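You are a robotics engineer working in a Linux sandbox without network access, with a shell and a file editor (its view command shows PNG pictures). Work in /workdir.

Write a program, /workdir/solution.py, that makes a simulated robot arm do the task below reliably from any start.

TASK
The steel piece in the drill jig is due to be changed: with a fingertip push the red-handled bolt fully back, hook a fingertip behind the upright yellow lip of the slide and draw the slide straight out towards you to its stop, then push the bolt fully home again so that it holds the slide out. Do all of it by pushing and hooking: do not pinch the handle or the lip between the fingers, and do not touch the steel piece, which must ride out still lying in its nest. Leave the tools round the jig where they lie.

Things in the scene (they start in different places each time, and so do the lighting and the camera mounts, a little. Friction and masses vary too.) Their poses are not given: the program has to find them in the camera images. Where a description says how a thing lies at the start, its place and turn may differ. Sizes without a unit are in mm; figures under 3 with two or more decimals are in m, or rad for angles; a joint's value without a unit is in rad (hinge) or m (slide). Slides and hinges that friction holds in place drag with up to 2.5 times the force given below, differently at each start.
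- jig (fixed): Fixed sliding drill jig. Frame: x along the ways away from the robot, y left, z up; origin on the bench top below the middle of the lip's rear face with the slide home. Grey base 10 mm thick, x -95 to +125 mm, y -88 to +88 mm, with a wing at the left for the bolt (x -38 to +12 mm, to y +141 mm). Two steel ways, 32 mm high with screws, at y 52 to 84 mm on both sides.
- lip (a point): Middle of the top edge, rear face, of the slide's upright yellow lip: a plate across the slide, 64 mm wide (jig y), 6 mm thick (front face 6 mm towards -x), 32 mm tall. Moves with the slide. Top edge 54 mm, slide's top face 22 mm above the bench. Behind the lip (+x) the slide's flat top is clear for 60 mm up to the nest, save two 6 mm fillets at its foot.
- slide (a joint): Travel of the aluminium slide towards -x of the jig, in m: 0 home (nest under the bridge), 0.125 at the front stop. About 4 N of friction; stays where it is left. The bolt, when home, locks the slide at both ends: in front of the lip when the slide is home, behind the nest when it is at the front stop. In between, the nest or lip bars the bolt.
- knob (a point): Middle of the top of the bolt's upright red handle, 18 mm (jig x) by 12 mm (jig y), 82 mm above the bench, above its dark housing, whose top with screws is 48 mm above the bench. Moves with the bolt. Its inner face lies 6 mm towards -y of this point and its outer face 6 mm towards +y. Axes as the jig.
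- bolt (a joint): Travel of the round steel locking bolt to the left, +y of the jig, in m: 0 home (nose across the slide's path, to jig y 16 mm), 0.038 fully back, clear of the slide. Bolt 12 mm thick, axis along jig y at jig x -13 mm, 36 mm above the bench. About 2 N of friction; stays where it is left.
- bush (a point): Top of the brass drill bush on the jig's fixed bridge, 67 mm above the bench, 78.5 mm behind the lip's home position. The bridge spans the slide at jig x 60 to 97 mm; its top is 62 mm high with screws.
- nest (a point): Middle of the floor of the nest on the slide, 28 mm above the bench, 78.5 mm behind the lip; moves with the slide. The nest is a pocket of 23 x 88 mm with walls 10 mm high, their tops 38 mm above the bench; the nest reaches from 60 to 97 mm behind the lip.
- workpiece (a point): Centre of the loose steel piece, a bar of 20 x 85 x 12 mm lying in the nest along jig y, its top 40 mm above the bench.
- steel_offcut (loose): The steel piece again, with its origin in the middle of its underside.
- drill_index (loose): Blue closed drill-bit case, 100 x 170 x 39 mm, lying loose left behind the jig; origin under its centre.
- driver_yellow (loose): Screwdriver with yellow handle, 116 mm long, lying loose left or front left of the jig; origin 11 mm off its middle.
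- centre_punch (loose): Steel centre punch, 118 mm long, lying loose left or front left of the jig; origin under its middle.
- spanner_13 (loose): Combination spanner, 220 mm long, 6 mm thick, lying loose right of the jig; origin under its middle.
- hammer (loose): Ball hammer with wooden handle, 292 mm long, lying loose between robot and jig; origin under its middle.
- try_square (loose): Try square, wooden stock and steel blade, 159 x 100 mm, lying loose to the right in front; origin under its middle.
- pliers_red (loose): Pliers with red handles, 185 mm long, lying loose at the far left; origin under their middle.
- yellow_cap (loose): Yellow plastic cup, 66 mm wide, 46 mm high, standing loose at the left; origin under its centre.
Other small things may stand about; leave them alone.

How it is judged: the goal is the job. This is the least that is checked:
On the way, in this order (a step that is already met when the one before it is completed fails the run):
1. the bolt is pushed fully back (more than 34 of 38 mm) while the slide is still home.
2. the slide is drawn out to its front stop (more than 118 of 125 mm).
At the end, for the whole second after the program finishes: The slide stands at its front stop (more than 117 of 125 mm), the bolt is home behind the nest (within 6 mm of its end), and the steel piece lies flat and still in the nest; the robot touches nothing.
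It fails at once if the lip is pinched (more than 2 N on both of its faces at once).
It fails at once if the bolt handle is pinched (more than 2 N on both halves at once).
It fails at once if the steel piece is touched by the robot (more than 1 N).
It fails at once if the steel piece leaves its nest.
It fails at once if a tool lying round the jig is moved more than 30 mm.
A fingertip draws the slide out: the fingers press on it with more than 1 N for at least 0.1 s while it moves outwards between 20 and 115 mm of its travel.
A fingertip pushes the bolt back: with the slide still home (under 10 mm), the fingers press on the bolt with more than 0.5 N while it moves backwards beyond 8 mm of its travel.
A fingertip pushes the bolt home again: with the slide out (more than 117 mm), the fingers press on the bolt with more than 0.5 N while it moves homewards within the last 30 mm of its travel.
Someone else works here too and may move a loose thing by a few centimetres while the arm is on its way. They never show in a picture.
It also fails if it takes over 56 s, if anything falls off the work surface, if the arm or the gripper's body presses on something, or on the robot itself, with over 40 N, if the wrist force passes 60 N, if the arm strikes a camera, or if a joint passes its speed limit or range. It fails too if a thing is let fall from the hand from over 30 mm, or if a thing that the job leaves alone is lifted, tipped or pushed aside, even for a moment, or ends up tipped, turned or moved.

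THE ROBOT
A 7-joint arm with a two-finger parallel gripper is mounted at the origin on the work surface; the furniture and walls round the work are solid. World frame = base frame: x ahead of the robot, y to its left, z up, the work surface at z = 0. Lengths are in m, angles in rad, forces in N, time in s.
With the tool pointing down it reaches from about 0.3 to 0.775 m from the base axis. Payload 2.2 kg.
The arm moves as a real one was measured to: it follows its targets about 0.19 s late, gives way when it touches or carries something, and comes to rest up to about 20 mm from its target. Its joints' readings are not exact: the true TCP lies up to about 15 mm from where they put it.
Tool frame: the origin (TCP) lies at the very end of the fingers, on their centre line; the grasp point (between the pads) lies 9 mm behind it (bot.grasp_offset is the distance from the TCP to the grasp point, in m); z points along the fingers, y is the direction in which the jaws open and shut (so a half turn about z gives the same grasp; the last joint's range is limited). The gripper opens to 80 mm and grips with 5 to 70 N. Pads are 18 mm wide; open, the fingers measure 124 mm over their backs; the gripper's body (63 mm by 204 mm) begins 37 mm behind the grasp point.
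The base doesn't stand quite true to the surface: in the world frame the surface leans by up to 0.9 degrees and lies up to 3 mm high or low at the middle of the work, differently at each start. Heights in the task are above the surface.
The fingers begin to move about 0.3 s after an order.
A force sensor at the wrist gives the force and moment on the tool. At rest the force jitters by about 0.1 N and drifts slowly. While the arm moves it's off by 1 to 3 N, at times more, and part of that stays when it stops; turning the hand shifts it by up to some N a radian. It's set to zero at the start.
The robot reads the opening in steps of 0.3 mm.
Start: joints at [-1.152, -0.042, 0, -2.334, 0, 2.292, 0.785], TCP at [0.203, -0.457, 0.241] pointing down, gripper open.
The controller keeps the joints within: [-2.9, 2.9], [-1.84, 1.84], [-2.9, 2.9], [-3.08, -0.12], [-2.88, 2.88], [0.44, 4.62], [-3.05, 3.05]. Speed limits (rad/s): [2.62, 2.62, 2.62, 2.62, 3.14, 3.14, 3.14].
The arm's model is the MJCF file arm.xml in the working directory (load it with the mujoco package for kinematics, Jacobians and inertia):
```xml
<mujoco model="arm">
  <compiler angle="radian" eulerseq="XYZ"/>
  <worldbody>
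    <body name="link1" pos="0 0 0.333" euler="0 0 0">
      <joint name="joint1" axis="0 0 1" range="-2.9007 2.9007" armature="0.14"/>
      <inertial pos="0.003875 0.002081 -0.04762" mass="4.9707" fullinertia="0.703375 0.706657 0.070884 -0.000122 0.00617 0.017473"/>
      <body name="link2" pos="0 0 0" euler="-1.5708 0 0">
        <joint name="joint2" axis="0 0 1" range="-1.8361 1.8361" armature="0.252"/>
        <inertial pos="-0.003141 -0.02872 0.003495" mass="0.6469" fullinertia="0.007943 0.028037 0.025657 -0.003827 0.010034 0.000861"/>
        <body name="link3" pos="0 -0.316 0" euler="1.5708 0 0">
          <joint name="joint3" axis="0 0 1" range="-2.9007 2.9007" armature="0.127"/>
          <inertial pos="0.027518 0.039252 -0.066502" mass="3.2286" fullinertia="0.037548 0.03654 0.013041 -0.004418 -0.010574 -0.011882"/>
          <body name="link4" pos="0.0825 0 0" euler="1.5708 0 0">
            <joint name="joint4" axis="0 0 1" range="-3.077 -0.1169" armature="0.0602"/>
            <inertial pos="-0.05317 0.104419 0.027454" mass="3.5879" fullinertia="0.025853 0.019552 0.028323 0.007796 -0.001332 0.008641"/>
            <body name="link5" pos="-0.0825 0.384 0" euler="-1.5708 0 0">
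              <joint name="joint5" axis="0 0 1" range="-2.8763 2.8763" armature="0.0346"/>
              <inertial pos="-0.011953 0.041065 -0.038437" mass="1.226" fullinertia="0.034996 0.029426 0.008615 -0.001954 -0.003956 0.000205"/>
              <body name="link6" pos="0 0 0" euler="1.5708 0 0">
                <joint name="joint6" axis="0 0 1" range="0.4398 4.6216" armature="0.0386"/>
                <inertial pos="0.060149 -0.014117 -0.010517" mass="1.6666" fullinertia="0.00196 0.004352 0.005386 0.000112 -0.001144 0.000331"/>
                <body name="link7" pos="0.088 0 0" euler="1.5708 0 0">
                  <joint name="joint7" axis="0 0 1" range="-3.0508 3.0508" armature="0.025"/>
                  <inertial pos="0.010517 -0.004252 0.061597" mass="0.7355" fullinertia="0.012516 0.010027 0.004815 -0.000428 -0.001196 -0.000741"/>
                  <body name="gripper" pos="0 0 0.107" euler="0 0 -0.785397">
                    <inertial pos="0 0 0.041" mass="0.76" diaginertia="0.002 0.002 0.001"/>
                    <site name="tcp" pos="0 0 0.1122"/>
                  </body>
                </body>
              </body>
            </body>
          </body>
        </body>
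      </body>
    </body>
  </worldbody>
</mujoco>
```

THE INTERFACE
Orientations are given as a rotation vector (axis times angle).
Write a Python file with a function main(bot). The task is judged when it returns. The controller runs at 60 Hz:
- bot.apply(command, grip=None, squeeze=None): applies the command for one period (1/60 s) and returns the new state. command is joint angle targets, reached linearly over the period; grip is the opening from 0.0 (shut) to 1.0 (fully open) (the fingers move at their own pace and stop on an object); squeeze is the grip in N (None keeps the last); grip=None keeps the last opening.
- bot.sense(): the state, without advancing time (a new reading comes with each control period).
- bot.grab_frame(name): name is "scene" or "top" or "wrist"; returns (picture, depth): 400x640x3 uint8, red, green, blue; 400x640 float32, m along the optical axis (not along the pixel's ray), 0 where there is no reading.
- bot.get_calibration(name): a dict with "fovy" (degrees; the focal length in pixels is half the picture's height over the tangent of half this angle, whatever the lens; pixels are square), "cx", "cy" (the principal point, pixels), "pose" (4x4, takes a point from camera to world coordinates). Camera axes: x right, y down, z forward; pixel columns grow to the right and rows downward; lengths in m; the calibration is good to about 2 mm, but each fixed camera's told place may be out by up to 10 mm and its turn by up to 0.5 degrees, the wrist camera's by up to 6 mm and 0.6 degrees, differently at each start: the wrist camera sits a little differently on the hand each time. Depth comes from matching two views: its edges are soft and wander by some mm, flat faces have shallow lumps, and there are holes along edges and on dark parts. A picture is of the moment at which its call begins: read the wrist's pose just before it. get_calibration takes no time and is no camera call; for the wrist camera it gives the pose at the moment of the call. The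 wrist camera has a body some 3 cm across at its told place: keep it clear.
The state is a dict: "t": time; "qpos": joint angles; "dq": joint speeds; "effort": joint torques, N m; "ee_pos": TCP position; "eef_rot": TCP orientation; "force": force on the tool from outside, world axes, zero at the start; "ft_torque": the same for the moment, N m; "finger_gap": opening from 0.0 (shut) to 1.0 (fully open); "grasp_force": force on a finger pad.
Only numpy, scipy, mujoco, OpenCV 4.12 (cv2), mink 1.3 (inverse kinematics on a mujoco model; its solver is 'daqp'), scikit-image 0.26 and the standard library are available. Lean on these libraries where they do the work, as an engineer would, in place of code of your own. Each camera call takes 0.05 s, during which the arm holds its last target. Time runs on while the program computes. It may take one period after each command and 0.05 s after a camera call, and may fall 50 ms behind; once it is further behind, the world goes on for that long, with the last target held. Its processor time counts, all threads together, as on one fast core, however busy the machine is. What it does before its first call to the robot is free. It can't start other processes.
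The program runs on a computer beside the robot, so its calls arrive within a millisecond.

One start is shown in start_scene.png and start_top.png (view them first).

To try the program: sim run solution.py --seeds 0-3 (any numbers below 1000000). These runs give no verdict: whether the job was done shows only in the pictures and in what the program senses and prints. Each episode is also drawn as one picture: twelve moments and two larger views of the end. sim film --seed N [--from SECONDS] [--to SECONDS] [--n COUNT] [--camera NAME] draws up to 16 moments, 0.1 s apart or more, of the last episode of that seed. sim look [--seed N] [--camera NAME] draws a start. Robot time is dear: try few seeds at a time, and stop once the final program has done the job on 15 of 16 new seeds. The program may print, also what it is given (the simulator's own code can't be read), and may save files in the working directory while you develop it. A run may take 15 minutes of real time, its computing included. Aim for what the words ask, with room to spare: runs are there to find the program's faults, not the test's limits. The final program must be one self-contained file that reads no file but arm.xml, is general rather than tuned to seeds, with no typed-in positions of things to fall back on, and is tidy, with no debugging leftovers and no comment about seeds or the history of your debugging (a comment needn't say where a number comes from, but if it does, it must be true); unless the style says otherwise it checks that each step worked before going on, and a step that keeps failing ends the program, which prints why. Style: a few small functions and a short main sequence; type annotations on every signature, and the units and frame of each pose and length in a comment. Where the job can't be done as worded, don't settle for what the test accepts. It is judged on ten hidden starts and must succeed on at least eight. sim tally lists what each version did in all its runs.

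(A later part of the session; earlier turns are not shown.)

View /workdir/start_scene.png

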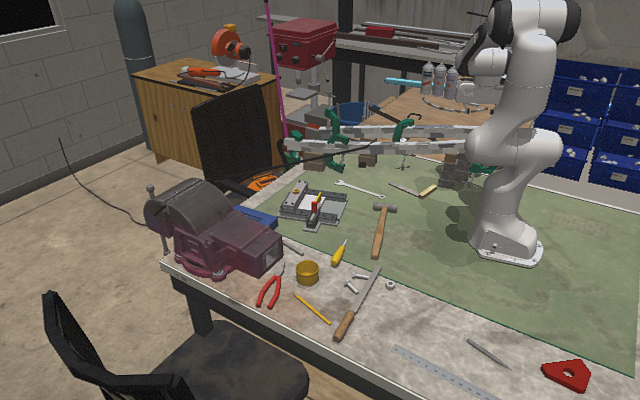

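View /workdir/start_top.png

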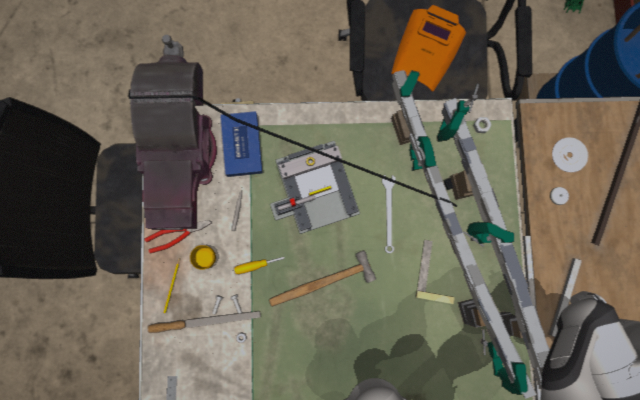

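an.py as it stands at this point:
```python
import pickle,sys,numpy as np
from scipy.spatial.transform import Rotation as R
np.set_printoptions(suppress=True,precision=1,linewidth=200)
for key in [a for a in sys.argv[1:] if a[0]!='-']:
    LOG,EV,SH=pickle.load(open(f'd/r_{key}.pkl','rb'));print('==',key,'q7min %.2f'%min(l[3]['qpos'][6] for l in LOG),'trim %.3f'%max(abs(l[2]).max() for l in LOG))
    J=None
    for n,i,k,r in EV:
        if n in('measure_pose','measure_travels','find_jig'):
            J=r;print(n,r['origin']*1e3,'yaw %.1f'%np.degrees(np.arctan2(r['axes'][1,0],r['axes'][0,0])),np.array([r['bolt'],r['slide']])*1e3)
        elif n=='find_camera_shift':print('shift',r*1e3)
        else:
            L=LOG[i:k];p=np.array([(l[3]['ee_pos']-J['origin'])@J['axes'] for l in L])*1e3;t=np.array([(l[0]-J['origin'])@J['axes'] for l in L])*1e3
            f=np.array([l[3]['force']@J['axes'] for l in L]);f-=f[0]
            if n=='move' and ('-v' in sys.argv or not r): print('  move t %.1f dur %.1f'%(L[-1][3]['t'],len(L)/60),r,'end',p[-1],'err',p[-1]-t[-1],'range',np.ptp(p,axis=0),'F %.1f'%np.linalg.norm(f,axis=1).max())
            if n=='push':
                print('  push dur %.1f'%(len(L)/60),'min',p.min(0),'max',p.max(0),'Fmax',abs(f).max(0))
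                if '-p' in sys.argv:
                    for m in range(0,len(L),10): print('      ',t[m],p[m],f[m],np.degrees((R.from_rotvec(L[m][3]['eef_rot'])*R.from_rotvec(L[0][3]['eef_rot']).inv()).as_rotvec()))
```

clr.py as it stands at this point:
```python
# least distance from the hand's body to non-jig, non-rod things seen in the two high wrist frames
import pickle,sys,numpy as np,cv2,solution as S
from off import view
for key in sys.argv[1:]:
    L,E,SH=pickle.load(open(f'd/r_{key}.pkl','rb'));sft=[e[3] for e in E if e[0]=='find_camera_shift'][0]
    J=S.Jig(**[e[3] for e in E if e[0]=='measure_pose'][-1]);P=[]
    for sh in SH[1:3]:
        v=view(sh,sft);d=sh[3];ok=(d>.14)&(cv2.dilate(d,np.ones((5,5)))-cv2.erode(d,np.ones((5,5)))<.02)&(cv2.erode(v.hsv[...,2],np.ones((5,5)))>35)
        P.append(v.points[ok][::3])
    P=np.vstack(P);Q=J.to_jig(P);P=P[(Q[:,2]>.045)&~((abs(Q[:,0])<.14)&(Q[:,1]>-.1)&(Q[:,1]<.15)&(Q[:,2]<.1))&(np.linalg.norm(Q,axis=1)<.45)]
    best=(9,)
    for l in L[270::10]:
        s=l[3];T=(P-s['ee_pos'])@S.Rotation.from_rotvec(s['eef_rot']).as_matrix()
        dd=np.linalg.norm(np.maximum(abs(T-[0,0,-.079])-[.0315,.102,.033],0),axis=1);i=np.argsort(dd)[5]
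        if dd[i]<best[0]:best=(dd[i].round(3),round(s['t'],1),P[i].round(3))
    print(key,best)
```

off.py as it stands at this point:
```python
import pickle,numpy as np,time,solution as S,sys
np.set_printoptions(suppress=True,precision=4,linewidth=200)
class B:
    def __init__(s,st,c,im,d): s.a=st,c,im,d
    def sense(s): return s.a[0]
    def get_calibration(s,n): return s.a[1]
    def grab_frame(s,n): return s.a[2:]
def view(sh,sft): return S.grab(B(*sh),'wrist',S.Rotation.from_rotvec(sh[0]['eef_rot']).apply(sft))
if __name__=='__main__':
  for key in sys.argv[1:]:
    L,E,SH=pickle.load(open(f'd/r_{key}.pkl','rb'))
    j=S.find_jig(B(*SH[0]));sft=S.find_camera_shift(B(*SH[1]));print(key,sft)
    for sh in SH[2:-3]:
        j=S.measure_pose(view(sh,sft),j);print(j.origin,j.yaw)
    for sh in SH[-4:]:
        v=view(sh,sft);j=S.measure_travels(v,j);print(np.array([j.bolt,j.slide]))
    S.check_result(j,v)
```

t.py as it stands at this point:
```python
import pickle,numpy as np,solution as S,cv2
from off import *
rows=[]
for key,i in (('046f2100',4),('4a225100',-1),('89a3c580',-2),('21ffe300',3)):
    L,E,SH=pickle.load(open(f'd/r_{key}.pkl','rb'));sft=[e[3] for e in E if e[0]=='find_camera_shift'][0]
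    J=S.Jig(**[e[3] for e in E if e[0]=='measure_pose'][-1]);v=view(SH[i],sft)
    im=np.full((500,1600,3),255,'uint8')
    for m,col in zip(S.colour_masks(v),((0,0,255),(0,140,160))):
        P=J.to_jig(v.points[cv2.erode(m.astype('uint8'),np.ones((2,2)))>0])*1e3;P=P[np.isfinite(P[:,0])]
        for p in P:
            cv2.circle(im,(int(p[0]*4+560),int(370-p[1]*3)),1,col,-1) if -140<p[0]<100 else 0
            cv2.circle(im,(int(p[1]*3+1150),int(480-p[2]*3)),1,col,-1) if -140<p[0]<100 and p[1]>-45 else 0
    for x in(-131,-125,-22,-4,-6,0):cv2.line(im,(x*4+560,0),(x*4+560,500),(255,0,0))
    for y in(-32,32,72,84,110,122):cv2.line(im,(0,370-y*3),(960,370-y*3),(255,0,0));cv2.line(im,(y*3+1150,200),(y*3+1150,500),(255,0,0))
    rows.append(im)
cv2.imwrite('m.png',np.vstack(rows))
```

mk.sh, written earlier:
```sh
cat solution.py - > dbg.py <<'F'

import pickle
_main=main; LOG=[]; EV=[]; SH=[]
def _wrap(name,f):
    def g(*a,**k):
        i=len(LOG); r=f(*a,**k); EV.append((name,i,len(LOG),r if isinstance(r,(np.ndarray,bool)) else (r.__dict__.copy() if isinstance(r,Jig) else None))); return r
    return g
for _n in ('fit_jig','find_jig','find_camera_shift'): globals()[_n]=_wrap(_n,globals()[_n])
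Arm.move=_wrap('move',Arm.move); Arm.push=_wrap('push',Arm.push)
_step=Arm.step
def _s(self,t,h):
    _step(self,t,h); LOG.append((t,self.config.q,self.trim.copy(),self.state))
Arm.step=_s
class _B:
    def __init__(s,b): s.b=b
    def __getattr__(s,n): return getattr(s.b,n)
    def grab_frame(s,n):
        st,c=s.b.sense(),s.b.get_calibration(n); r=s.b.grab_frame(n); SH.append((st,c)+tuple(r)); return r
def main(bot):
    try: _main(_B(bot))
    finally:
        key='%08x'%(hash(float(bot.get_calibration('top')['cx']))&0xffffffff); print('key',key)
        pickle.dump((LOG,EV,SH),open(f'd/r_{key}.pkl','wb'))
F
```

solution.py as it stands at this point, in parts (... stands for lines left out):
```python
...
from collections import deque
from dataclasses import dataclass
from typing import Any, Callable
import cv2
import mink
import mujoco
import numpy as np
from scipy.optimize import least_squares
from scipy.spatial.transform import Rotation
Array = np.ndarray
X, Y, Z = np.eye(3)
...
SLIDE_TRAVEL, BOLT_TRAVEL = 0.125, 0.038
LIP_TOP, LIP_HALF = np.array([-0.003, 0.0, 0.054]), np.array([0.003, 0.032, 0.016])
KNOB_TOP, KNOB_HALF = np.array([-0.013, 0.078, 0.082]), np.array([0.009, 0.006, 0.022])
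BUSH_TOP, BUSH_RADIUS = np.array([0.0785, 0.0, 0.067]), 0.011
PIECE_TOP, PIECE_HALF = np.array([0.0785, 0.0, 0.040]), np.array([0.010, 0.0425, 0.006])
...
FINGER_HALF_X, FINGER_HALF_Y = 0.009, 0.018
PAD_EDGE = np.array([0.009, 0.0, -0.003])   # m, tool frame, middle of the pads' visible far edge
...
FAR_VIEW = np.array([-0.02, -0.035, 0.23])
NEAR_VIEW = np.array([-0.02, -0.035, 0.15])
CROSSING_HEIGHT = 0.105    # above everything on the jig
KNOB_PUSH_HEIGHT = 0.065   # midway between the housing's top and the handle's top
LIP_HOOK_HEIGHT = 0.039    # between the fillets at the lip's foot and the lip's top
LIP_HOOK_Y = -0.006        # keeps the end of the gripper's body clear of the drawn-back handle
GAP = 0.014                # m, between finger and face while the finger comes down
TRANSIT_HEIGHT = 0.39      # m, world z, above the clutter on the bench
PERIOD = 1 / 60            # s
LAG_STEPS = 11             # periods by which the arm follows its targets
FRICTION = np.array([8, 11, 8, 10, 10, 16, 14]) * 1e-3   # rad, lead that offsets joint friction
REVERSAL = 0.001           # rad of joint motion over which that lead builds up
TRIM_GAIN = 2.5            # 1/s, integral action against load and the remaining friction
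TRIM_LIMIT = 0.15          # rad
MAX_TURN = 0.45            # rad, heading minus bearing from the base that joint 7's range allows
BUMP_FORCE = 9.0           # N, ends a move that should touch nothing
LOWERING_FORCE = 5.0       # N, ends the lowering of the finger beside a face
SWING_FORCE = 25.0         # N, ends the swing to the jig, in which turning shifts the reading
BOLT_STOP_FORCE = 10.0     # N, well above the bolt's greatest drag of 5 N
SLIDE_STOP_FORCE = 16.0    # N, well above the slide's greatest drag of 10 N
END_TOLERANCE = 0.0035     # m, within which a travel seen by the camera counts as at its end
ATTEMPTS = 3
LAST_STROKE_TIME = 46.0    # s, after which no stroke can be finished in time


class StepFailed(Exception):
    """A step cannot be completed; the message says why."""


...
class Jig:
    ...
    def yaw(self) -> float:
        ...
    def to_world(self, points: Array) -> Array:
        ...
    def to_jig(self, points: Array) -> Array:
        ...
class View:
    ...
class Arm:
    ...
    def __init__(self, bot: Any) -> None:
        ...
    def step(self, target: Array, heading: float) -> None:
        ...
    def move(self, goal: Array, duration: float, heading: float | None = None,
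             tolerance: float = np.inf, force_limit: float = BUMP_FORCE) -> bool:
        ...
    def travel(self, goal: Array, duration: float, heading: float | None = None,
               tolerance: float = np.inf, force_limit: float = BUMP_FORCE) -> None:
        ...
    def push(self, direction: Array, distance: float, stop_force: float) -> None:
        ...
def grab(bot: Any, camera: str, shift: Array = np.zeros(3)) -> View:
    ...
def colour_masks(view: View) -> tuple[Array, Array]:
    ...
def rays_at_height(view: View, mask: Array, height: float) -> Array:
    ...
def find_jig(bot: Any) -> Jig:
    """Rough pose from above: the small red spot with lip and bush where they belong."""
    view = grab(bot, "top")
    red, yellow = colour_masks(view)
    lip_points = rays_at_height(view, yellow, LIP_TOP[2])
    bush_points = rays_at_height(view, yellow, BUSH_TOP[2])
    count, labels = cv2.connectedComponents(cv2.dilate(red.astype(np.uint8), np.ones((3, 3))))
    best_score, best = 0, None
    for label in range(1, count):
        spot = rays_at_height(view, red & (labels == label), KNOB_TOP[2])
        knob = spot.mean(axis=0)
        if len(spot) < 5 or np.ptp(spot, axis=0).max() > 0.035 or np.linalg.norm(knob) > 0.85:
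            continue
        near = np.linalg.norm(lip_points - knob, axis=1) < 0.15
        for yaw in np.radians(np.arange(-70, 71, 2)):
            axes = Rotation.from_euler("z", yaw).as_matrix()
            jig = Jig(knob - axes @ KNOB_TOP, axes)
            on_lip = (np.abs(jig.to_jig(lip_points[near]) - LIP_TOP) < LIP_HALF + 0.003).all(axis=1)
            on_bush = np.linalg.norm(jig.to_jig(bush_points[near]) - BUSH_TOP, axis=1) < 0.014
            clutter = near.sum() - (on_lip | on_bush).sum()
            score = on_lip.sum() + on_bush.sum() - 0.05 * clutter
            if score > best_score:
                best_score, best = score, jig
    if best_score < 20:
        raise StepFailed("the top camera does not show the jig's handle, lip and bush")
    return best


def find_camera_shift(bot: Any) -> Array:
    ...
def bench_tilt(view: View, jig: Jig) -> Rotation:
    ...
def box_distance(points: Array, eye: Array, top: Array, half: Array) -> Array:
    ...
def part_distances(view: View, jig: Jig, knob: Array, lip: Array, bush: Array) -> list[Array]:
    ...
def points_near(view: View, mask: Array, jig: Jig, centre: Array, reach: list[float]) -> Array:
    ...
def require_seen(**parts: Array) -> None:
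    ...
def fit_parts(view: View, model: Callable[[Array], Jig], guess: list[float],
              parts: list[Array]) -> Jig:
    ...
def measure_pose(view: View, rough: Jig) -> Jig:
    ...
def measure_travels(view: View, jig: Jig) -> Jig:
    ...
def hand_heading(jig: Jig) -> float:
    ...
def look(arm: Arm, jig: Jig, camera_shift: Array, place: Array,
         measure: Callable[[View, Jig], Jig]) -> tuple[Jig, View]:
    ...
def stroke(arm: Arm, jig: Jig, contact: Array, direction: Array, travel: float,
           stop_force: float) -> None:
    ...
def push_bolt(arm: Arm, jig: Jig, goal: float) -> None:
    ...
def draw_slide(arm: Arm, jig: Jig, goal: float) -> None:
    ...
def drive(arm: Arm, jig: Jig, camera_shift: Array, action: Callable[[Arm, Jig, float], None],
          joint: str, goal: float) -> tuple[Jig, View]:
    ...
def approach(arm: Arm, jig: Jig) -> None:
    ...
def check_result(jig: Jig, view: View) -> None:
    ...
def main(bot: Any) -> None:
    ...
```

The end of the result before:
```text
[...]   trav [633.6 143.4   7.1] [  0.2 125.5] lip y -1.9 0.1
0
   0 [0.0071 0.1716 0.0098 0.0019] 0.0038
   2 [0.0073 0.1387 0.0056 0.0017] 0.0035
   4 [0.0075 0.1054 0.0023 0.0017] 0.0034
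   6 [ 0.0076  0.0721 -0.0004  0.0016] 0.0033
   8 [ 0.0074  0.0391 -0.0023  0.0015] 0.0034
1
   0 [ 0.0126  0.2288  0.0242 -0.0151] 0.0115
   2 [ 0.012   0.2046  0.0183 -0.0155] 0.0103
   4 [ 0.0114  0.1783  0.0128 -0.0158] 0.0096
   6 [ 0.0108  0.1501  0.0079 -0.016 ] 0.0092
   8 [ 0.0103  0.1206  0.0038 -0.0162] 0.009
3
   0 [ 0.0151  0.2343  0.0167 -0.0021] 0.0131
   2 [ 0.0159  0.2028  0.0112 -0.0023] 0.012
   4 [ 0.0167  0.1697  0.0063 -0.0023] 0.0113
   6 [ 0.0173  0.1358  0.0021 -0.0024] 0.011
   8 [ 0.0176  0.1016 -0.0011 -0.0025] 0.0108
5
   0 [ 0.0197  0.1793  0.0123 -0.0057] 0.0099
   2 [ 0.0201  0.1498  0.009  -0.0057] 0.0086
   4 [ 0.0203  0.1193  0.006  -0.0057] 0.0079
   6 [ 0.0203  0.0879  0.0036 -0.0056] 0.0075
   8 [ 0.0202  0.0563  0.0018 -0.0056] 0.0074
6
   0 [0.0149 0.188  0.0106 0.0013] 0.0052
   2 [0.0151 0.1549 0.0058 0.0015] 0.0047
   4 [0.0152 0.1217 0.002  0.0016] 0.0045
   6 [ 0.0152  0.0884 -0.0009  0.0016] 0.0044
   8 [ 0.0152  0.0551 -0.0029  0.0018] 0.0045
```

```bash
cd /workdir; python - <<'E'
s=open('clr.py').read()
s=s.replace("    best=(9,)","    a=np.array([.557,-.134,.153]);u=np.array([.173,.43,.051]);u/=np.linalg.norm(u);P=P[~((np.linalg.norm(np.cross(P-a,u),axis=1)<.035)&(P[:,1]>-.11))]\n    best=(9,)")
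open('clr.py','w').write(s)
E
sh mk.sh; sim run dbg.py --seeds 26,27,13 | tee o.txt; K=$(awk '/key/{print $2}' o.txt); python an.py $K; python clr.py $K 3b1c0132 89a3c580
```

```text
seed 26: ran (39.6 s, 0.07 s of it while the program computed)
  peaks (forces smoothed over 0.04 s; joint_speed as a share of its limit): {'wrist_N': 17.86, 'joint_speed': 0.52}
  printed:
    16.6 s: bolt at 38.9 mm, slide at -0.5 mm
    29.3 s: bolt at 38.9 mm, slide at 125.6 mm
    38.2 s: bolt at -0.1 mm, slide at 125.6 mm
    Done: the slide is out and bolted, with the piece in its nest.
    key 046f2100
seed 27: ran (40.73 s, 0.07 s of it while the program computed)
  peaks (forces smoothed over 0.04 s; joint_speed as a share of its limit): {'wrist_N': 18.17, 'joint_speed': 0.41}
  printed:
    17.0 s: bolt at 38.3 mm, slide at -1.4 mm
    29.4 s: bolt at 38.4 mm, slide at 124.5 mm
    39.3 s: bolt at 0.4 mm, slide at 124.8 mm
    Done: the slide is out and bolted, with the piece in its nest.
    key 4a225100
seed 13: ran (37.52 s, 0.05 s of it while the program computed)
  peaks (forces smoothed over 0.04 s; joint_speed as a share of its limit): {'wrist_N': 17.68, 'joint_speed': 0.51}
  printed:
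    14.8 s: bolt at 37.4 mm, slide at -0.7 mm
    27.4 s: bolt at 37.4 mm, slide at 124.2 mm
    36.1 s: bolt at -0.3 mm, slide at 124.4 mm
    Done: the slide is out and bolted, with the piece in its nest.
    key 21ffe300
seed 13 drawn, picture: /workdir/pics/film_18_13.png
seed 26 drawn, picture: /workdir/pics/film_18_26.png
seed 27 drawn, picture: /workdir/pics/film_18_27.png
3 run
== 046f2100 q7min -2.65 trim 0.077
find_jig [620.   26.7   0. ] yaw 14.0 [0. 0.]
shift [4.9 1.1 3.8]
measure_pose [647.4  12.6   6.1] yaw 12.7 [0. 0.]
measure_pose [646.2  13.9   5.5] yaw 13.2 [0. 0.]
  push dur 4.2 min [-18.2  39.7  62.4] max [-9.3 96.7 72. ] Fmax [ 4.4 11.5  8.5]
measure_travels [646.5  12.    5.5] yaw 13.2 [38.9 -0.5]
  push dur 5.9 min [-118.4   -7.1   34.3] max [26.7  4.2 42.2] Fmax [17.8  6.   8.7]
measure_travels [646.4  11.8   5.5] yaw 13.2 [ 38.9 125.6]
  push dur 3.4 min [-11.4 103.9  62.9] max [-10.  154.6  66.8] Fmax [ 5.6 11.7  3. ]
measure_travels [646.3  12.5   5.4] yaw 13.2 [ -0.1 125.6]
== 4a225100 q7min -1.97 trim 0.069
find_jig [623.   19.7  -0. ] yaw -24.0 [0. 0.]
shift [ 0.8 -2.8 -0.5]
measure_pose [631.9  18.7  10.2] yaw -24.9 [0. 0.]
measure_pose [631.5  18.7  10. ] yaw -24.4 [0. 0.]
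  push dur 3.8 min [-14.2  39.7  60.4] max [-3.  94.  67.7] Fmax [ 3.4 11.3  5.4]
measure_travels [629.5  18.9   9.9] yaw -24.4 [38.3 -1.4]
  push dur 5.8 min [-118.   -15.    35.9] max [26.9 -4.7 41.9] Fmax [17.3  5.3  7.7]
measure_travels [629.6  18.5  10.2] yaw -24.4 [ 38.4 124.5]
  push dur 3.6 min [-13.9  99.8  60.5] max [ -2.2 154.2  65.9] Fmax [ 4.6 11.2  3.6]
measure_travels [629.8  18.4  10.3] yaw -24.4 [  0.4 124.8]
== 21ffe300 q7min -2.71 trim 0.063
find_jig [532.8 189.3   0. ] yaw 34.0 [0. 0.]
shift [ 0.3 -2.8  4.6]
measure_pose [535.9 182.1   8.5] yaw 33.3 [0. 0.]
measure_pose [535.9 182.6   7.9] yaw 33.6 [0. 0.]
  push dur 3.9 min [-16.4  39.2  58. ] max [-8.2 97.1 65.6] Fmax [ 3.9 11.7  2.9]
measure_travels [535.7 182.    7.6] yaw 33.6 [37.4 -0.7]
  push dur 6.0 min [-116.5  -12.2   36.6] max [27.1 -4.8 43.9] Fmax [17.9  5.   7.9]
measure_travels [535.4 181.8   7.8] yaw 33.6 [ 37.4 124.2]
  push dur 3.5 min [-13.2 103.   61.8] max [-11.6 153.6  63.8] Fmax [ 3.  11.5  4.5]
measure_travels [535.7 181.9   7.7] yaw 33.6 [ -0.3 124.4]
046f2100 (np.float64(0.0), 24.6, array([ 0.562, -0.11 ,  0.153]))
4a225100 (np.float64(0.03), 21.0, array([ 0.646, -0.133,  0.117]))
21ffe300 (np.float64(0.095), 30.8, array([0.491, 0.454, 0.127]))
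Traceback (most recent call last):
  File "/workdir/clr.py", line 6, in <module>
    J=S.Jig(**[e[3] for e in E if e[0]=='measure_pose'][-1]);P=[]
              ~~~~~~~~~~~~~~~~~~~~~~~~~~~~~~~~~~~~~~~~~^^^^
IndexError: list index out of range
```

```bash
cd /workdir; cat > t.py <<'E'
import pickle,numpy as np,solution as S,cv2
from off import *
L,E,SH=pickle.load(open('d/r_046f2100.pkl','rb'));sft=[e[3] for e in E if e[0]=='find_camera_shift'][0]
im=np.full((1000,1000,3),255,'uint8');px=lambda p:(int(500-p[1]*1800),int(1000-(p[0]-.3)*1800))
P=np.vstack([view(sh,sft).points[sh[3]>.14] for sh in SH[1:3]]);P=P[P[:,2]>.03];P=P[np.argsort(P[:,2])]
C=cv2.applyColorMap(np.clip(P[:,2]/.25*255,0,255).astype('uint8')[:,None],cv2.COLORMAP_TURBO)[:,0]
for p,c in zip(P,C): cv2.circle(im,px(p),1,c.tolist(),-1)
for l in L[330::25]:
    s=l[3];z=s['ee_pos'][2];c=S.Rotation.from_rotvec(s['eef_rot']).apply([[a*.0315,b*.102,-.046] for a,b in((1,1),(1,-1),(-1,-1),(-1,1))])+s['ee_pos']
    cv2.polylines(im,[np.array([px(p) for p in c])],True,cv2.applyColorMap(np.uint8([[min(255,(z+.046)/.25*255)]]),cv2.COLORMAP_TURBO)[0,0].tolist())
cv2.imwrite('m.png',im)
E
python t.py; sim film --seed 26 --from 20 --to 28 --n 6 --camera top
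```

View /workdir/m.png

```text
picture: /workdir/pics/part_0_26.png
```

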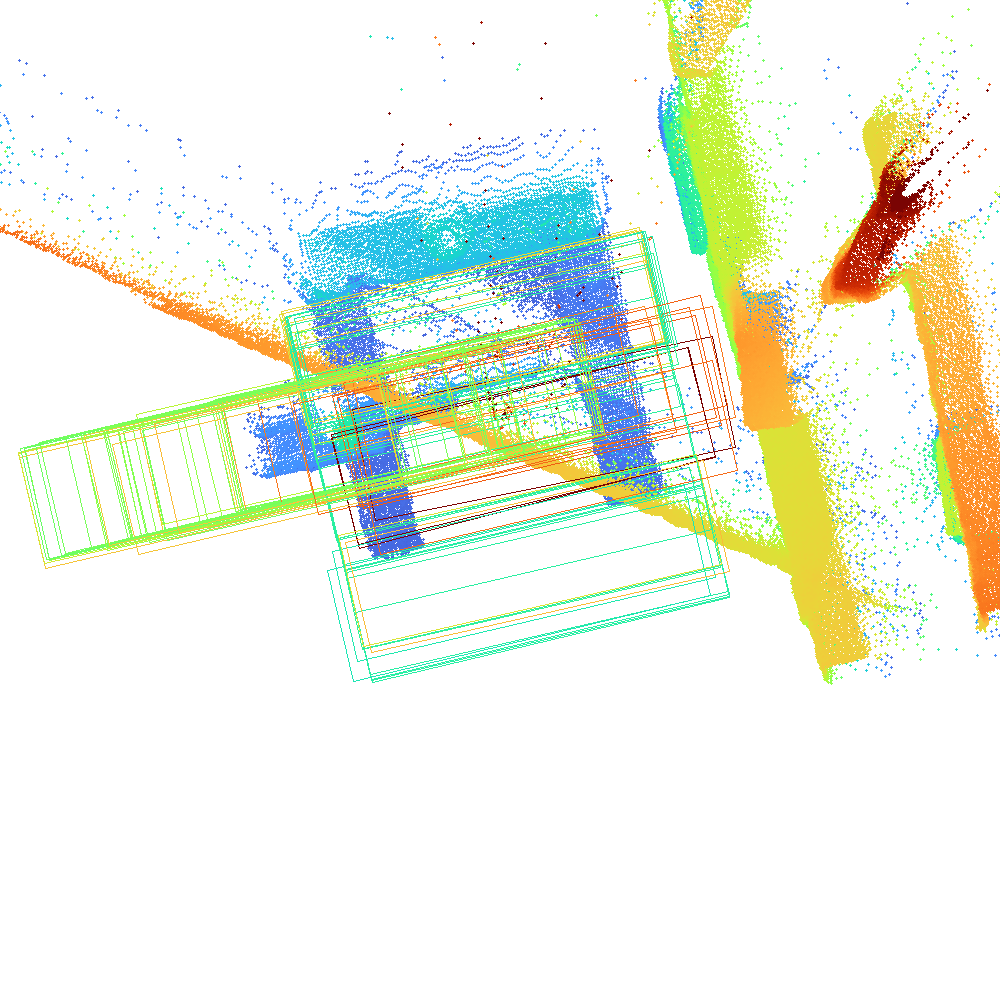

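```bash
cd /workdir; sed -i 's/LAST_STROKE_TIME = 46.0/LAST_STROKE_TIME = 45.0/' solution.py; cat > t.py <<'E'
from off import *
import cv2
o=pickle.load(open('d/cap.pkl','rb'));c,_,d=o['top']
src=open('solution.py').read().replace("    if best_score < 20","    print(round(best_score),end=' ')\n    if best_score < 20");G={'__name__':'solution'};exec(src,G)
for i,l in enumerate(['pics/look_%d.png'%k for k in range(1,5)]+open('looks.txt').read().split()):
    j=G['find_jig'](B(0,c,cv2.imread(l)[...,::-1].copy(),d));print(i+1,j.origin[:2].round(3),np.degrees(j.yaw).round())
E
python t.py; cat solution.py; awk 'length>100{print FILENAME": "FNR}' solution.py
```

```text
95 1 [0.596 0.084] 28.0
105 2 [0.523 0.065] 12.0
86 3 [0.516 0.146] 2.0
93 4 [0.531 0.068] -8.0
79 5 [0.529 0.161] -12.0
75 6 [0.622 0.093] -28.0
104 7 [0.601 0.076] -14.0
88 8 [0.528 0.115] 4.0
84 9 [0.595 0.13 ] 12.0
103 10 [0.572 0.092] -8.0
115 11 [0.54  0.066] -28.0
62 12 [0.491 0.142] 10.0
77 13 [0.515 0.177] 32.0
113 14 [0.563 0.063] 4.0
82 15 [0.59 0.07] 0.0
103 16 [0.581 0.046] -6.0
86 17 [0.564 0.104] -20.0
113 18 [0.604 0.045] -22.0
68 19 [0.563 0.151] -12.0
122 20 [0.561 0.07 ] -4.0
76 21 [0.523 0.117] 14.0
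71 22 [0.531 0.081] 16.0
120 23 [0.542 0.056] -20.0
95 24 [0.577 0.058] -16.0
99 25 [0.523 0.099] 12.0
78 26 [0.598 0.029] 12.0
112 27 [0.596 0.04 ] -28.0
77 28 [0.497 0.19 ] 22.0
"""Unlock the drill jig, draw its slide out and lock it there, all with the shut fingertips.

Units: m, rad, N, s. Frames:
  world  the robot's base frame, as the joint readings give it;
  tool   origin at the TCP, z along the fingers, the wrist camera on the +x side;
  jig    x along the ways away from the robot, y left, z up; origin on the bench below the
         middle of the lip's rear face with the slide home.
The hand points down with its camera towards the robot. Its "heading" is the world azimuth of
tool -x, so a hand that is square to the jig has the jig's yaw as its heading.
"""
from collections import deque
from dataclasses import dataclass
from typing import Any, Callable

import cv2
import mink
import mujoco
import numpy as np
from scipy.optimize import least_squares
from scipy.spatial.transform import Rotation

Array = np.ndarray
X, Y, Z = np.eye(3)

# The jig: points and half sizes in m, jig frame, with slide and bolt home.
SLIDE_TRAVEL, BOLT_TRAVEL = 0.125, 0.038
LIP_TOP, LIP_HALF = np.array([-0.003, 0.0, 0.054]), np.array([0.003, 0.032, 0.016])
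KNOB_TOP, KNOB_HALF = np.array([-0.013, 0.078, 0.082]), np.array([0.009, 0.006, 0.022])
BUSH_TOP, BUSH_RADIUS = np.array([0.0785, 0.0, 0.067]), 0.011
PIECE_TOP, PIECE_HALF = np.array([0.0785, 0.0, 0.040]), np.array([0.010, 0.0425, 0.006])

# The shut fingers: half thickness in m along tool x and, level with the handle's top, along tool y.
FINGER_HALF_X, FINGER_HALF_Y = 0.009, 0.018
PAD_EDGE = np.array([0.009, 0.0, -0.003])   # m, tool frame, middle of the pads' visible far edge

# TCP places in m, jig frame.
FAR_VIEW = np.array([-0.02, -0.035, 0.23])
NEAR_VIEW = np.array([-0.02, -0.035, 0.15])
CROSSING_HEIGHT = 0.105    # above everything on the jig
KNOB_PUSH_HEIGHT = 0.065   # midway between the housing's top and the handle's top
LIP_HOOK_HEIGHT = 0.039    # between the fillets at the lip's foot and the lip's top
LIP_HOOK_Y = -0.006        # keeps the end of the gripper's body clear of the drawn-back handle
GAP = 0.014                # m, between finger and face while the finger comes down
TRANSIT_HEIGHT = 0.39      # m, world z, above the clutter on the bench

PERIOD = 1 / 60            # s
LAG_STEPS = 11             # periods by which the arm follows its targets
FRICTION = np.array([8, 11, 8, 10, 10, 16, 14]) * 1e-3   # rad, lead that offsets joint friction
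REVERSAL = 0.001           # rad of joint motion over which that lead builds up
TRIM_GAIN = 2.5            # 1/s, integral action against load and the remaining friction
TRIM_LIMIT = 0.15          # rad
MAX_TURN = 0.45            # rad, heading minus bearing from the base that joint 7's range allows
BUMP_FORCE = 9.0           # N, ends a move that should touch nothing
LOWERING_FORCE = 5.0       # N, ends the lowering of the finger beside a face
SWING_FORCE = 25.0         # N, ends the swing to the jig, in which turning shifts the reading
BOLT_STOP_FORCE = 10.0     # N, well above the bolt's greatest drag of 5 N
SLIDE_STOP_FORCE = 16.0    # N, well above the slide's greatest drag of 10 N
END_TOLERANCE = 0.0035     # m, within which a travel seen by the camera counts as at its end
ATTEMPTS = 3
LAST_STROKE_TIME = 45.0    # s, after which no stroke can be finished in time


class StepFailed(Exception):
    """A step cannot be completed; the message says why."""


@dataclass
class Jig:
    """The jig as last seen."""
    origin: Array          # m, world frame
    axes: Array            # 3x3, jig frame to world frame
    bolt: float = 0.0      # m, travel
    slide: float = 0.0     # m, travel

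    @property
    def yaw(self) -> float:
        """World azimuth of jig x (rad)."""
        return float(np.arctan2(self.axes[1, 0], self.axes[0, 0]))

    def to_world(self, points: Array) -> Array:
        """Jig frame to world frame (m)."""
        return points @ self.axes.T + self.origin

    def to_jig(self, points: Array) -> Array:
        """World frame to jig frame (m)."""
        return (points - self.origin) @ self.axes


@dataclass
class View:
    """One picture, pixel by pixel."""
    hsv: Array             # OpenCV hue, saturation and value
    eye: Array             # m, world frame, the camera's place
    rays: Array            # world frame, scaled to unit depth
    points: Array          # m, world frame, NaN without a depth reading


class Arm:
    """Straight-line motion of the down-pointing hand, held on its path by integral action."""

    def __init__(self, bot: Any) -> None:
        model = mujoco.MjModel.from_xml_path("arm.xml")
        self.bot = bot
        self.state = bot.sense()
        self.config = mink.Configuration(model, self.state["qpos"].copy())
        self.tcp_task = mink.FrameTask("tcp", "site", position_cost=1.0, orientation_cost=0.5)
        self.elbow_task = mink.PostureTask(model, cost=[0, 0, 0.02, 0, 0, 0, 0])
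        self.elbow_task.set_target(np.zeros(7))
        self.limits = [mink.ConfigurationLimit(model, min_distance_from_limits=0.05)]
        self.joint_range = model.jnt_range + [0.02, -0.02]                    # rad
        self.history = deque([self.config.q] * LAG_STEPS, maxlen=LAG_STEPS)   # rad
        self.trim = np.zeros(7)                                               # rad
        self.sense_of_motion = np.zeros(7)                                    # -1 to 1
        self.grip = 1.0
        self.target = self.state["ee_pos"].copy()                             # m, world frame
        tool_x = Rotation.from_rotvec(self.state["eef_rot"]).apply(X)
        self.heading = np.arctan2(tool_x[1], tool_x[0]) - np.pi               # rad

    def step(self, target: Array, heading: float) -> None:
        """Aim the TCP at `target` (m, world frame) and `heading` (rad) for one period."""
        turn = mink.SO3.from_z_radians(heading) @ mink.SO3.from_y_radians(np.pi)
        self.tcp_task.set_target(mink.SE3.from_rotation_and_translation(turn, target))
        velocity = mink.solve_ik(self.config, [self.tcp_task, self.elbow_task], PERIOD, "daqp",
                                 damping=1e-5, limits=self.limits)
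        self.config.integrate_inplace(velocity, PERIOD)
        self.history.append(self.config.q)
        self.sense_of_motion = np.clip(self.sense_of_motion + velocity * PERIOD / REVERSAL, -1, 1)
        self.trim += TRIM_GAIN * PERIOD * (self.history[0] - self.state["qpos"])
        self.trim = np.clip(self.trim, -TRIM_LIMIT, TRIM_LIMIT)
        command = np.clip(self.config.q + self.trim + FRICTION * self.sense_of_motion,
                          *self.joint_range.T)
        self.state = self.bot.apply(command, grip=self.grip, squeeze=20.0)
        self.target, self.heading = target, heading

    def move(self, goal: Array, duration: float, heading: float | None = None,
             tolerance: float = np.inf, force_limit: float = BUMP_FORCE) -> bool:
        """Go to `goal` (m, world frame) and `heading` (rad) in `duration` (s), then wait up to
        1.5 s to come within `tolerance` (m). False if the force changes by `force_limit` (N)."""
        start, start_heading, start_force = self.target, self.heading, self.state["force"]
        turn = 0.0 if heading is None else heading - start_heading
        for time in np.arange(PERIOD, duration + 1.5, PERIOD):
            share = (1 - np.cos(np.pi * min(time / duration, 1.0))) / 2
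            self.step(start + share * (goal - start), start_heading + share * turn)
            if np.linalg.norm(self.state["force"] - start_force) > force_limit:
                return False
            if time >= duration and np.linalg.norm(self.state["ee_pos"] - goal) < tolerance:
                break
        return True

    def travel(self, goal: Array, duration: float, heading: float | None = None,
               tolerance: float = np.inf, force_limit: float = BUMP_FORCE) -> None:
        """`move` through free space, where any contact ends the job."""
        if not self.move(goal, duration, heading, tolerance, force_limit):
            raise StepFailed(f"the hand met something at {self.state['ee_pos'].round(3)} m")

    def push(self, direction: Array, distance: float, stop_force: float) -> None:
        """Push along the unit vector `direction` (world frame) to a stop expected `distance`
        (m) ahead, until the finger feels `stop_force` (N); then back off the face."""
        start, free_trim = self.target, self.trim.copy()
        start_force = self.state["force"]
        along, speed = 0.0, 0.0    # m, m/s
        while along < distance + 0.03:
            wanted = 0.02 if along < GAP + 0.008 or along > distance - 0.012 else 0.05
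            speed += np.clip(wanted - speed, -0.2 * PERIOD, 0.2 * PERIOD)
            along += speed * PERIOD
            self.step(start + along * direction, self.heading)
            if (start_force - self.state["force"]) @ direction > stop_force:
                break
        reached = (self.state["ee_pos"] - start) @ direction
        self.trim = free_trim
        self.move(start + (reached - GAP) * direction, 0.6, tolerance=0.005, force_limit=np.inf)


def grab(bot: Any, camera: str, shift: Array = np.zeros(3)) -> View:
    """Take a picture; `shift` (m, world frame) corrects the camera's told place."""
    calibration = bot.get_calibration(camera)
    picture, depth = bot.grab_frame(camera)
    pose = np.asarray(calibration["pose"])
    focal = depth.shape[0] / 2 / np.tan(np.radians(calibration["fovy"]) / 2)
    rows, cols = np.indices(depth.shape)
    rays = np.dstack([(cols - calibration["cx"]) / focal, (rows - calibration["cy"]) / focal,
                      np.ones(depth.shape)]) @ pose[:3, :3].T
    eye = pose[:3, 3] + shift
    points = eye + rays * np.where(depth > 0, depth, np.nan)[..., None]
    return View(cv2.cvtColor(picture, cv2.COLOR_RGB2HSV), eye, rays, points)


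def colour_masks(view: View) -> tuple[Array, Array]:
    """The red pixels, and the yellow or brass ones."""
    hue, saturation, value = np.moveaxis(view.hsv, -1, 0)
    red = ((hue < 7) | (hue > 172)) & (saturation > 140) & (value > 22)
    yellow = (hue > 12) & (hue < 33) & (saturation > 125) & (value > 30)
    return red, yellow


def rays_at_height(view: View, mask: Array, height: float) -> Array:
    """Where the masked pixels' rays reach world z = `height` (m, world frame)."""
    rays = view.rays[mask]
    return view.eye + rays * (height - view.eye[2]) / rays[:, 2:]


def find_jig(bot: Any) -> Jig:
    """Rough pose from above: the small red spot with lip and bush where they belong."""
    view = grab(bot, "top")
    red, yellow = colour_masks(view)
    lip_points = rays_at_height(view, yellow, LIP_TOP[2])
    bush_points = rays_at_height(view, yellow, BUSH_TOP[2])
    count, labels = cv2.connectedComponents(cv2.dilate(red.astype(np.uint8), np.ones((3, 3))))
    best_score, best = 0, None
    for label in range(1, count):
        spot = rays_at_height(view, red & (labels == label), KNOB_TOP[2])
        knob = spot.mean(axis=0)
        if len(spot) < 5 or np.ptp(spot, axis=0).max() > 0.035 or np.linalg.norm(knob) > 0.85:
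            continue
        near = np.linalg.norm(lip_points - knob, axis=1) < 0.15
        for yaw in np.radians(np.arange(-70, 71, 2)):
            axes = Rotation.from_euler("z", yaw).as_matrix()
            jig = Jig(knob - axes @ KNOB_TOP, axes)
            on_lip = (np.abs(jig.to_jig(lip_points[near]) - LIP_TOP) < LIP_HALF + 0.003).all(axis=1)
            on_bush = np.linalg.norm(jig.to_jig(bush_points[near]) - BUSH_TOP, axis=1) < 0.014
            clutter = near.sum() - (on_lip | on_bush).sum()
            score = on_lip.sum() + on_bush.sum() - 0.05 * clutter
            if score > best_score:
                best_score, best = score, jig
    if best_score < 20:
        raise StepFailed("the top camera does not show the jig's handle, lip and bush")
    return best


def find_camera_shift(bot: Any) -> Array:
    """The wrist camera's mounting error (m, tool frame), from where it sees the shut pads."""
    state = bot.sense()
    view = grab(bot, "wrist")
    tool_axes = Rotation.from_rotvec(state["eef_rot"]).as_matrix()
    points = (view.points - state["ee_pos"]) @ tool_axes
    tips = (np.abs(points - [0.005, 0.0, -0.008]) < [0.015, 0.022, 0.018]).all(axis=-1)
    if tips.sum() < 500:
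        raise StepFailed("the wrist camera does not show the fingertips")
    value = view.hsv[..., 2]
    pads = tips & (value <= cv2.threshold(value[tips], 0, 255, cv2.THRESH_OTSU)[0])
    pads = cv2.morphologyEx(pads.astype(np.uint8), cv2.MORPH_OPEN, np.ones((3, 3))) > 0
    # Colour edges are sharper than depth edges, so lay the pads' rays on their side face.
    eye, rays = (view.eye - state["ee_pos"]) @ tool_axes, view.rays[pads] @ tool_axes
    side_x = np.percentile(points[pads][:, 0], 75)
    on_side = eye + rays * (side_x - eye[0]) / rays[:, :1]
    end_z = np.percentile(on_side[:, 2], 99.5)
    band = np.abs(on_side[:, 2] - (end_z - 0.008)) < 0.005
    seen = np.array([np.median(points[pads][band, 0]), np.median(on_side[band, 1]), end_z])
    shift = PAD_EDGE - seen
    if not np.linalg.norm(shift) < 0.012:
        raise StepFailed("the fingertips are not where the wrist camera should see them")
    return shift


def bench_tilt(view: View, jig: Jig) -> Rotation:
    """The turn from world z to the normal of the bench round the jig."""
    points = view.points[::8, ::8].reshape(-1, 3) - jig.origin
    points = points[(np.abs(points) < [0.25, 0.17, 0.04]).all(axis=1)]
    points[:, 2] -= np.percentile(points[:, 2], 25)
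    slope = least_squares(lambda p: points[:, :2] @ p[:2] + p[2] - points[:, 2], np.zeros(3),
                          loss="cauchy", f_scale=0.001).x
    return Rotation.from_rotvec([slope[1], -slope[0], 0.0])


def box_distance(points: Array, eye: Array, top: Array, half: Array) -> Array:
    """Distance from those faces of a box that show from `eye`. The box is given by the middle
    of its top and its half size; all in m, jig frame."""
    centre = top - half[2] * Z
    distances = []
    for axis in np.flatnonzero(np.abs(eye - centre) > half):
        normal = np.eye(3)[axis]
        face = centre + np.sign(eye - centre) * half * normal
        excess = np.abs(points - face) - half * (1 - normal)
        distances.append(np.linalg.norm(np.maximum(excess, 0), axis=1))
    return np.min(distances, axis=0)


def part_distances(view: View, jig: Jig, knob: Array, lip: Array, bush: Array) -> list[Array]:
    """Distances (m) of three sets of points (m, world frame) from the jig's matching parts."""
    eye, bush = jig.to_jig(view.eye), jig.to_jig(bush) - BUSH_TOP
    return [box_distance(jig.to_jig(knob), eye, KNOB_TOP + jig.bolt * Y, KNOB_HALF),
            box_distance(jig.to_jig(lip), eye, LIP_TOP - jig.slide * X, LIP_HALF),
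            np.maximum(np.hypot(bush[:, 0], bush[:, 1]) - BUSH_RADIUS, bush[:, 2])]


def points_near(view: View, mask: Array, jig: Jig, centre: Array, reach: list[float]) -> Array:
    """A sample of the masked points (m, world frame) within `reach` of `centre` (m, jig frame)."""
    points = view.points[cv2.erode(mask.astype(np.uint8), np.ones((2, 2))) > 0]
    points = points[(np.abs(jig.to_jig(points) - centre) < reach).all(axis=1)]
    return points[::1 + len(points) // 300]


def require_seen(**parts: Array) -> None:
    """Fail unless each named part has enough points to be measured."""
    for name, points in parts.items():
        if len(points) < 60:
            raise StepFailed(f"the wrist camera does not show the {name}")


def fit_parts(view: View, model: Callable[[Array], Jig], guess: list[float],
              parts: list[Array]) -> Jig:
    """The `model` that best fits the points (m, world frame) of handle, lip and bush."""
    fit = least_squares(lambda p: np.concatenate(part_distances(view, model(p), *parts)), guess,
                        loss="soft_l1", f_scale=0.001, x_scale=0.01, max_nfev=40)
    jig = model(fit.x)
    if max(np.median(np.abs(d)) for d in part_distances(view, jig, *parts)[:2]) > 0.003:
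        raise StepFailed("handle and lip do not fit the jig's shape")
    return jig


def measure_pose(view: View, rough: Jig) -> Jig:
    """Refine the jig's pose from a wrist picture taken with bolt and slide home."""
    red, yellow = colour_masks(view)
    knob = points_near(view, red, rough, KNOB_TOP, [0.06, 0.06, 0.05])
    require_seen(handle=knob)
    top = np.array([*np.median(knob[:, :2], axis=0), np.percentile(knob[:, 2], 95)])
    rough = Jig(top - rough.axes @ KNOB_TOP, rough.axes)
    lip = points_near(view, yellow, rough, LIP_TOP, [0.025, 0.05, 0.018])
    bush = points_near(view, yellow, rough, BUSH_TOP, [0.03, 0.035, 0.015])
    require_seen(lip=lip, bush=bush)
    tilt = bench_tilt(view, rough)
    return fit_parts(view, lambda p: Jig(p[:3], (tilt * Rotation.from_euler("z", p[3])).as_matrix()),
                     [*rough.origin, rough.yaw], [knob, lip, bush])


def measure_travels(view: View, jig: Jig) -> Jig:
    """Read the travels of bolt and slide from a wrist picture of the located jig."""
    red, yellow = colour_masks(view)
    knob = points_near(view, red, jig, KNOB_TOP + BOLT_TRAVEL / 2 * Y, [0.02, 0.035, 0.03])
    lip = points_near(view, yellow, jig, LIP_TOP - SLIDE_TRAVEL / 2 * X, [0.075, 0.036, 0.016])
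    bush = points_near(view, yellow, jig, BUSH_TOP, [0.018, 0.018, 0.015])
    require_seen(handle=knob, lip=lip)
    bolt = np.median(jig.to_jig(knob)[:, 1]) - KNOB_TOP[1]
    slide = LIP_TOP[0] - np.median(jig.to_jig(lip)[:, 0])
    return fit_parts(view, lambda p: Jig(p[:3], jig.axes, *p[3:]), [*jig.origin, bolt, slide],
                     [knob, lip, bush])


def hand_heading(jig: Jig) -> float:
    """The heading (rad) as nearly square to the jig as joint 7 allows over the whole job."""
    front = jig.to_world(-SLIDE_TRAVEL * X)
    return min(jig.yaw, float(np.arctan2(front[1], front[0])) + MAX_TURN)


def look(arm: Arm, jig: Jig, camera_shift: Array, place: Array,
         measure: Callable[[View, Jig], Jig]) -> tuple[Jig, View]:
    """Measure the jig from `place` (m, jig frame), or from a little higher if the view is
    blocked. `camera_shift` is in m, tool frame."""
    goal = jig.to_world(place)
    arm.travel(goal, 0.5 + np.linalg.norm(goal - arm.target) / 0.2, hand_heading(jig), 0.008)
    for attempt in range(ATTEMPTS):
        view = grab(arm.bot, "wrist", Rotation.from_rotvec(arm.state["eef_rot"]).apply(camera_shift))
        try:
            return measure(view, jig), view
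        except StepFailed:
            if attempt == ATTEMPTS - 1:
                raise
            arm.travel(arm.target + jig.axes @ [-0.005, -0.012, 0.02], 0.7, tolerance=0.008)


def stroke(arm: Arm, jig: Jig, contact: Array, direction: Array, travel: float,
           stop_force: float) -> None:
    """Lower the finger beside a face, push it `travel` (m) along `direction` to its stop and
    rise again. `contact` is the TCP's place at first touch (m); both are in the jig frame."""
    beside = contact - GAP * direction
    above = jig.to_world(np.array([*beside[:2], CROSSING_HEIGHT]))
    arm.travel(above, 0.5 + np.linalg.norm(above - arm.target) / 0.2, tolerance=0.003)
    if arm.move(jig.to_world(beside), 1.2, tolerance=0.003, force_limit=LOWERING_FORCE):
        arm.push(jig.axes @ direction, GAP + travel, stop_force)
    else:
        print("The finger met something on its way down.")
    rise = CROSSING_HEIGHT - jig.to_jig(arm.target)[2]
    arm.move(arm.target + rise * jig.axes[:, 2], 0.8, force_limit=np.inf)


def push_bolt(arm: Arm, jig: Jig, goal: float) -> None:
    """Push the handle until the bolt reaches the end of its travel at `goal` (m)."""
    direction = np.sign(goal - jig.bolt) * Y
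    contact = KNOB_TOP + jig.bolt * Y - (KNOB_HALF[1] + FINGER_HALF_Y) * direction
    contact[2] = KNOB_PUSH_HEIGHT
    stroke(arm, jig, contact, direction, abs(goal - jig.bolt), BOLT_STOP_FORCE)


def draw_slide(arm: Arm, jig: Jig, goal: float) -> None:
    """Hook the lip from behind and draw the slide to its front stop at `goal` (m)."""
    contact = np.array([FINGER_HALF_X - jig.slide, LIP_HOOK_Y, LIP_HOOK_HEIGHT])
    stroke(arm, jig, contact, -X, goal - jig.slide, SLIDE_STOP_FORCE)


def drive(arm: Arm, jig: Jig, camera_shift: Array, action: Callable[[Arm, Jig, float], None],
          joint: str, goal: float) -> tuple[Jig, View]:
    """Repeat `action` until the camera sees `joint` ("bolt" or "slide") at `goal` (m)."""
    for _ in range(ATTEMPTS):
        if arm.state["t"] > LAST_STROKE_TIME:
            raise StepFailed(f"no time is left to move the {joint}")
        action(arm, jig, goal)
        jig, view = look(arm, jig, camera_shift, NEAR_VIEW, measure_travels)
        print(f"{arm.state['t']:.1f} s: bolt at {jig.bolt * 1e3:.1f} mm, slide at {jig.slide * 1e3:.1f} mm")
        if abs(getattr(jig, joint) - goal) < END_TOLERANCE:
            return jig, view
    raise StepFailed(f"the {joint} does not reach {goal * 1e3:.0f} mm")


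def approach(arm: Arm, jig: Jig) -> None:
    """Rise clear of the clutter, shut the fingers and cross to above the jig."""
    arm.travel(np.array([*arm.target[:2], TRANSIT_HEIGHT]), 1.2)
    arm.grip = 0.0
    above = np.array([*jig.to_world(FAR_VIEW)[:2], TRANSIT_HEIGHT])
    arm.travel(above, 3.2, hand_heading(jig), force_limit=SWING_FORCE)
    if arm.state["finger_gap"] > 0.03:
        raise StepFailed("the fingers did not shut")


def check_result(jig: Jig, view: View) -> None:
    """Confirm that the slide is still out and that the piece lies at its height in the nest."""
    if abs(jig.slide - SLIDE_TRAVEL) > END_TOLERANCE:
        raise StepFailed("the slide has left its front stop")
    points = jig.to_jig(view.points.reshape(-1, 3)) - (PIECE_TOP - jig.slide * X)
    heights = points[(np.abs(points) < [*0.7 * PIECE_HALF[:2], 0.04]).all(axis=1), 2]
    if len(heights) < 50 or np.percentile(np.abs(heights), 75) > 0.004:
        raise StepFailed("the steel piece is not seen lying flat in its nest")


def main(bot: Any) -> None:
    """Find the jig, push the bolt back, draw the slide out and push the bolt home."""
    arm = Arm(bot)
    try:
        jig = find_jig(bot)
        approach(arm, jig)
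        camera_shift = find_camera_shift(bot)
        jig, _ = look(arm, jig, camera_shift, FAR_VIEW, measure_pose)
        jig, _ = look(arm, jig, camera_shift, NEAR_VIEW, measure_pose)
        jig, _ = drive(arm, jig, camera_shift, push_bolt, "bolt", BOLT_TRAVEL)
        jig, _ = drive(arm, jig, camera_shift, draw_slide, "slide", SLIDE_TRAVEL)
        jig, view = drive(arm, jig, camera_shift, push_bolt, "bolt", 0.0)
        check_result(jig, view)
        print("Done: the slide is out and bolted, with the piece in its nest.")
    except StepFailed as reason:
        print(f"Stopped: {reason}.")
solution.py: 322
solution.py: 352
solution.py: 398
```

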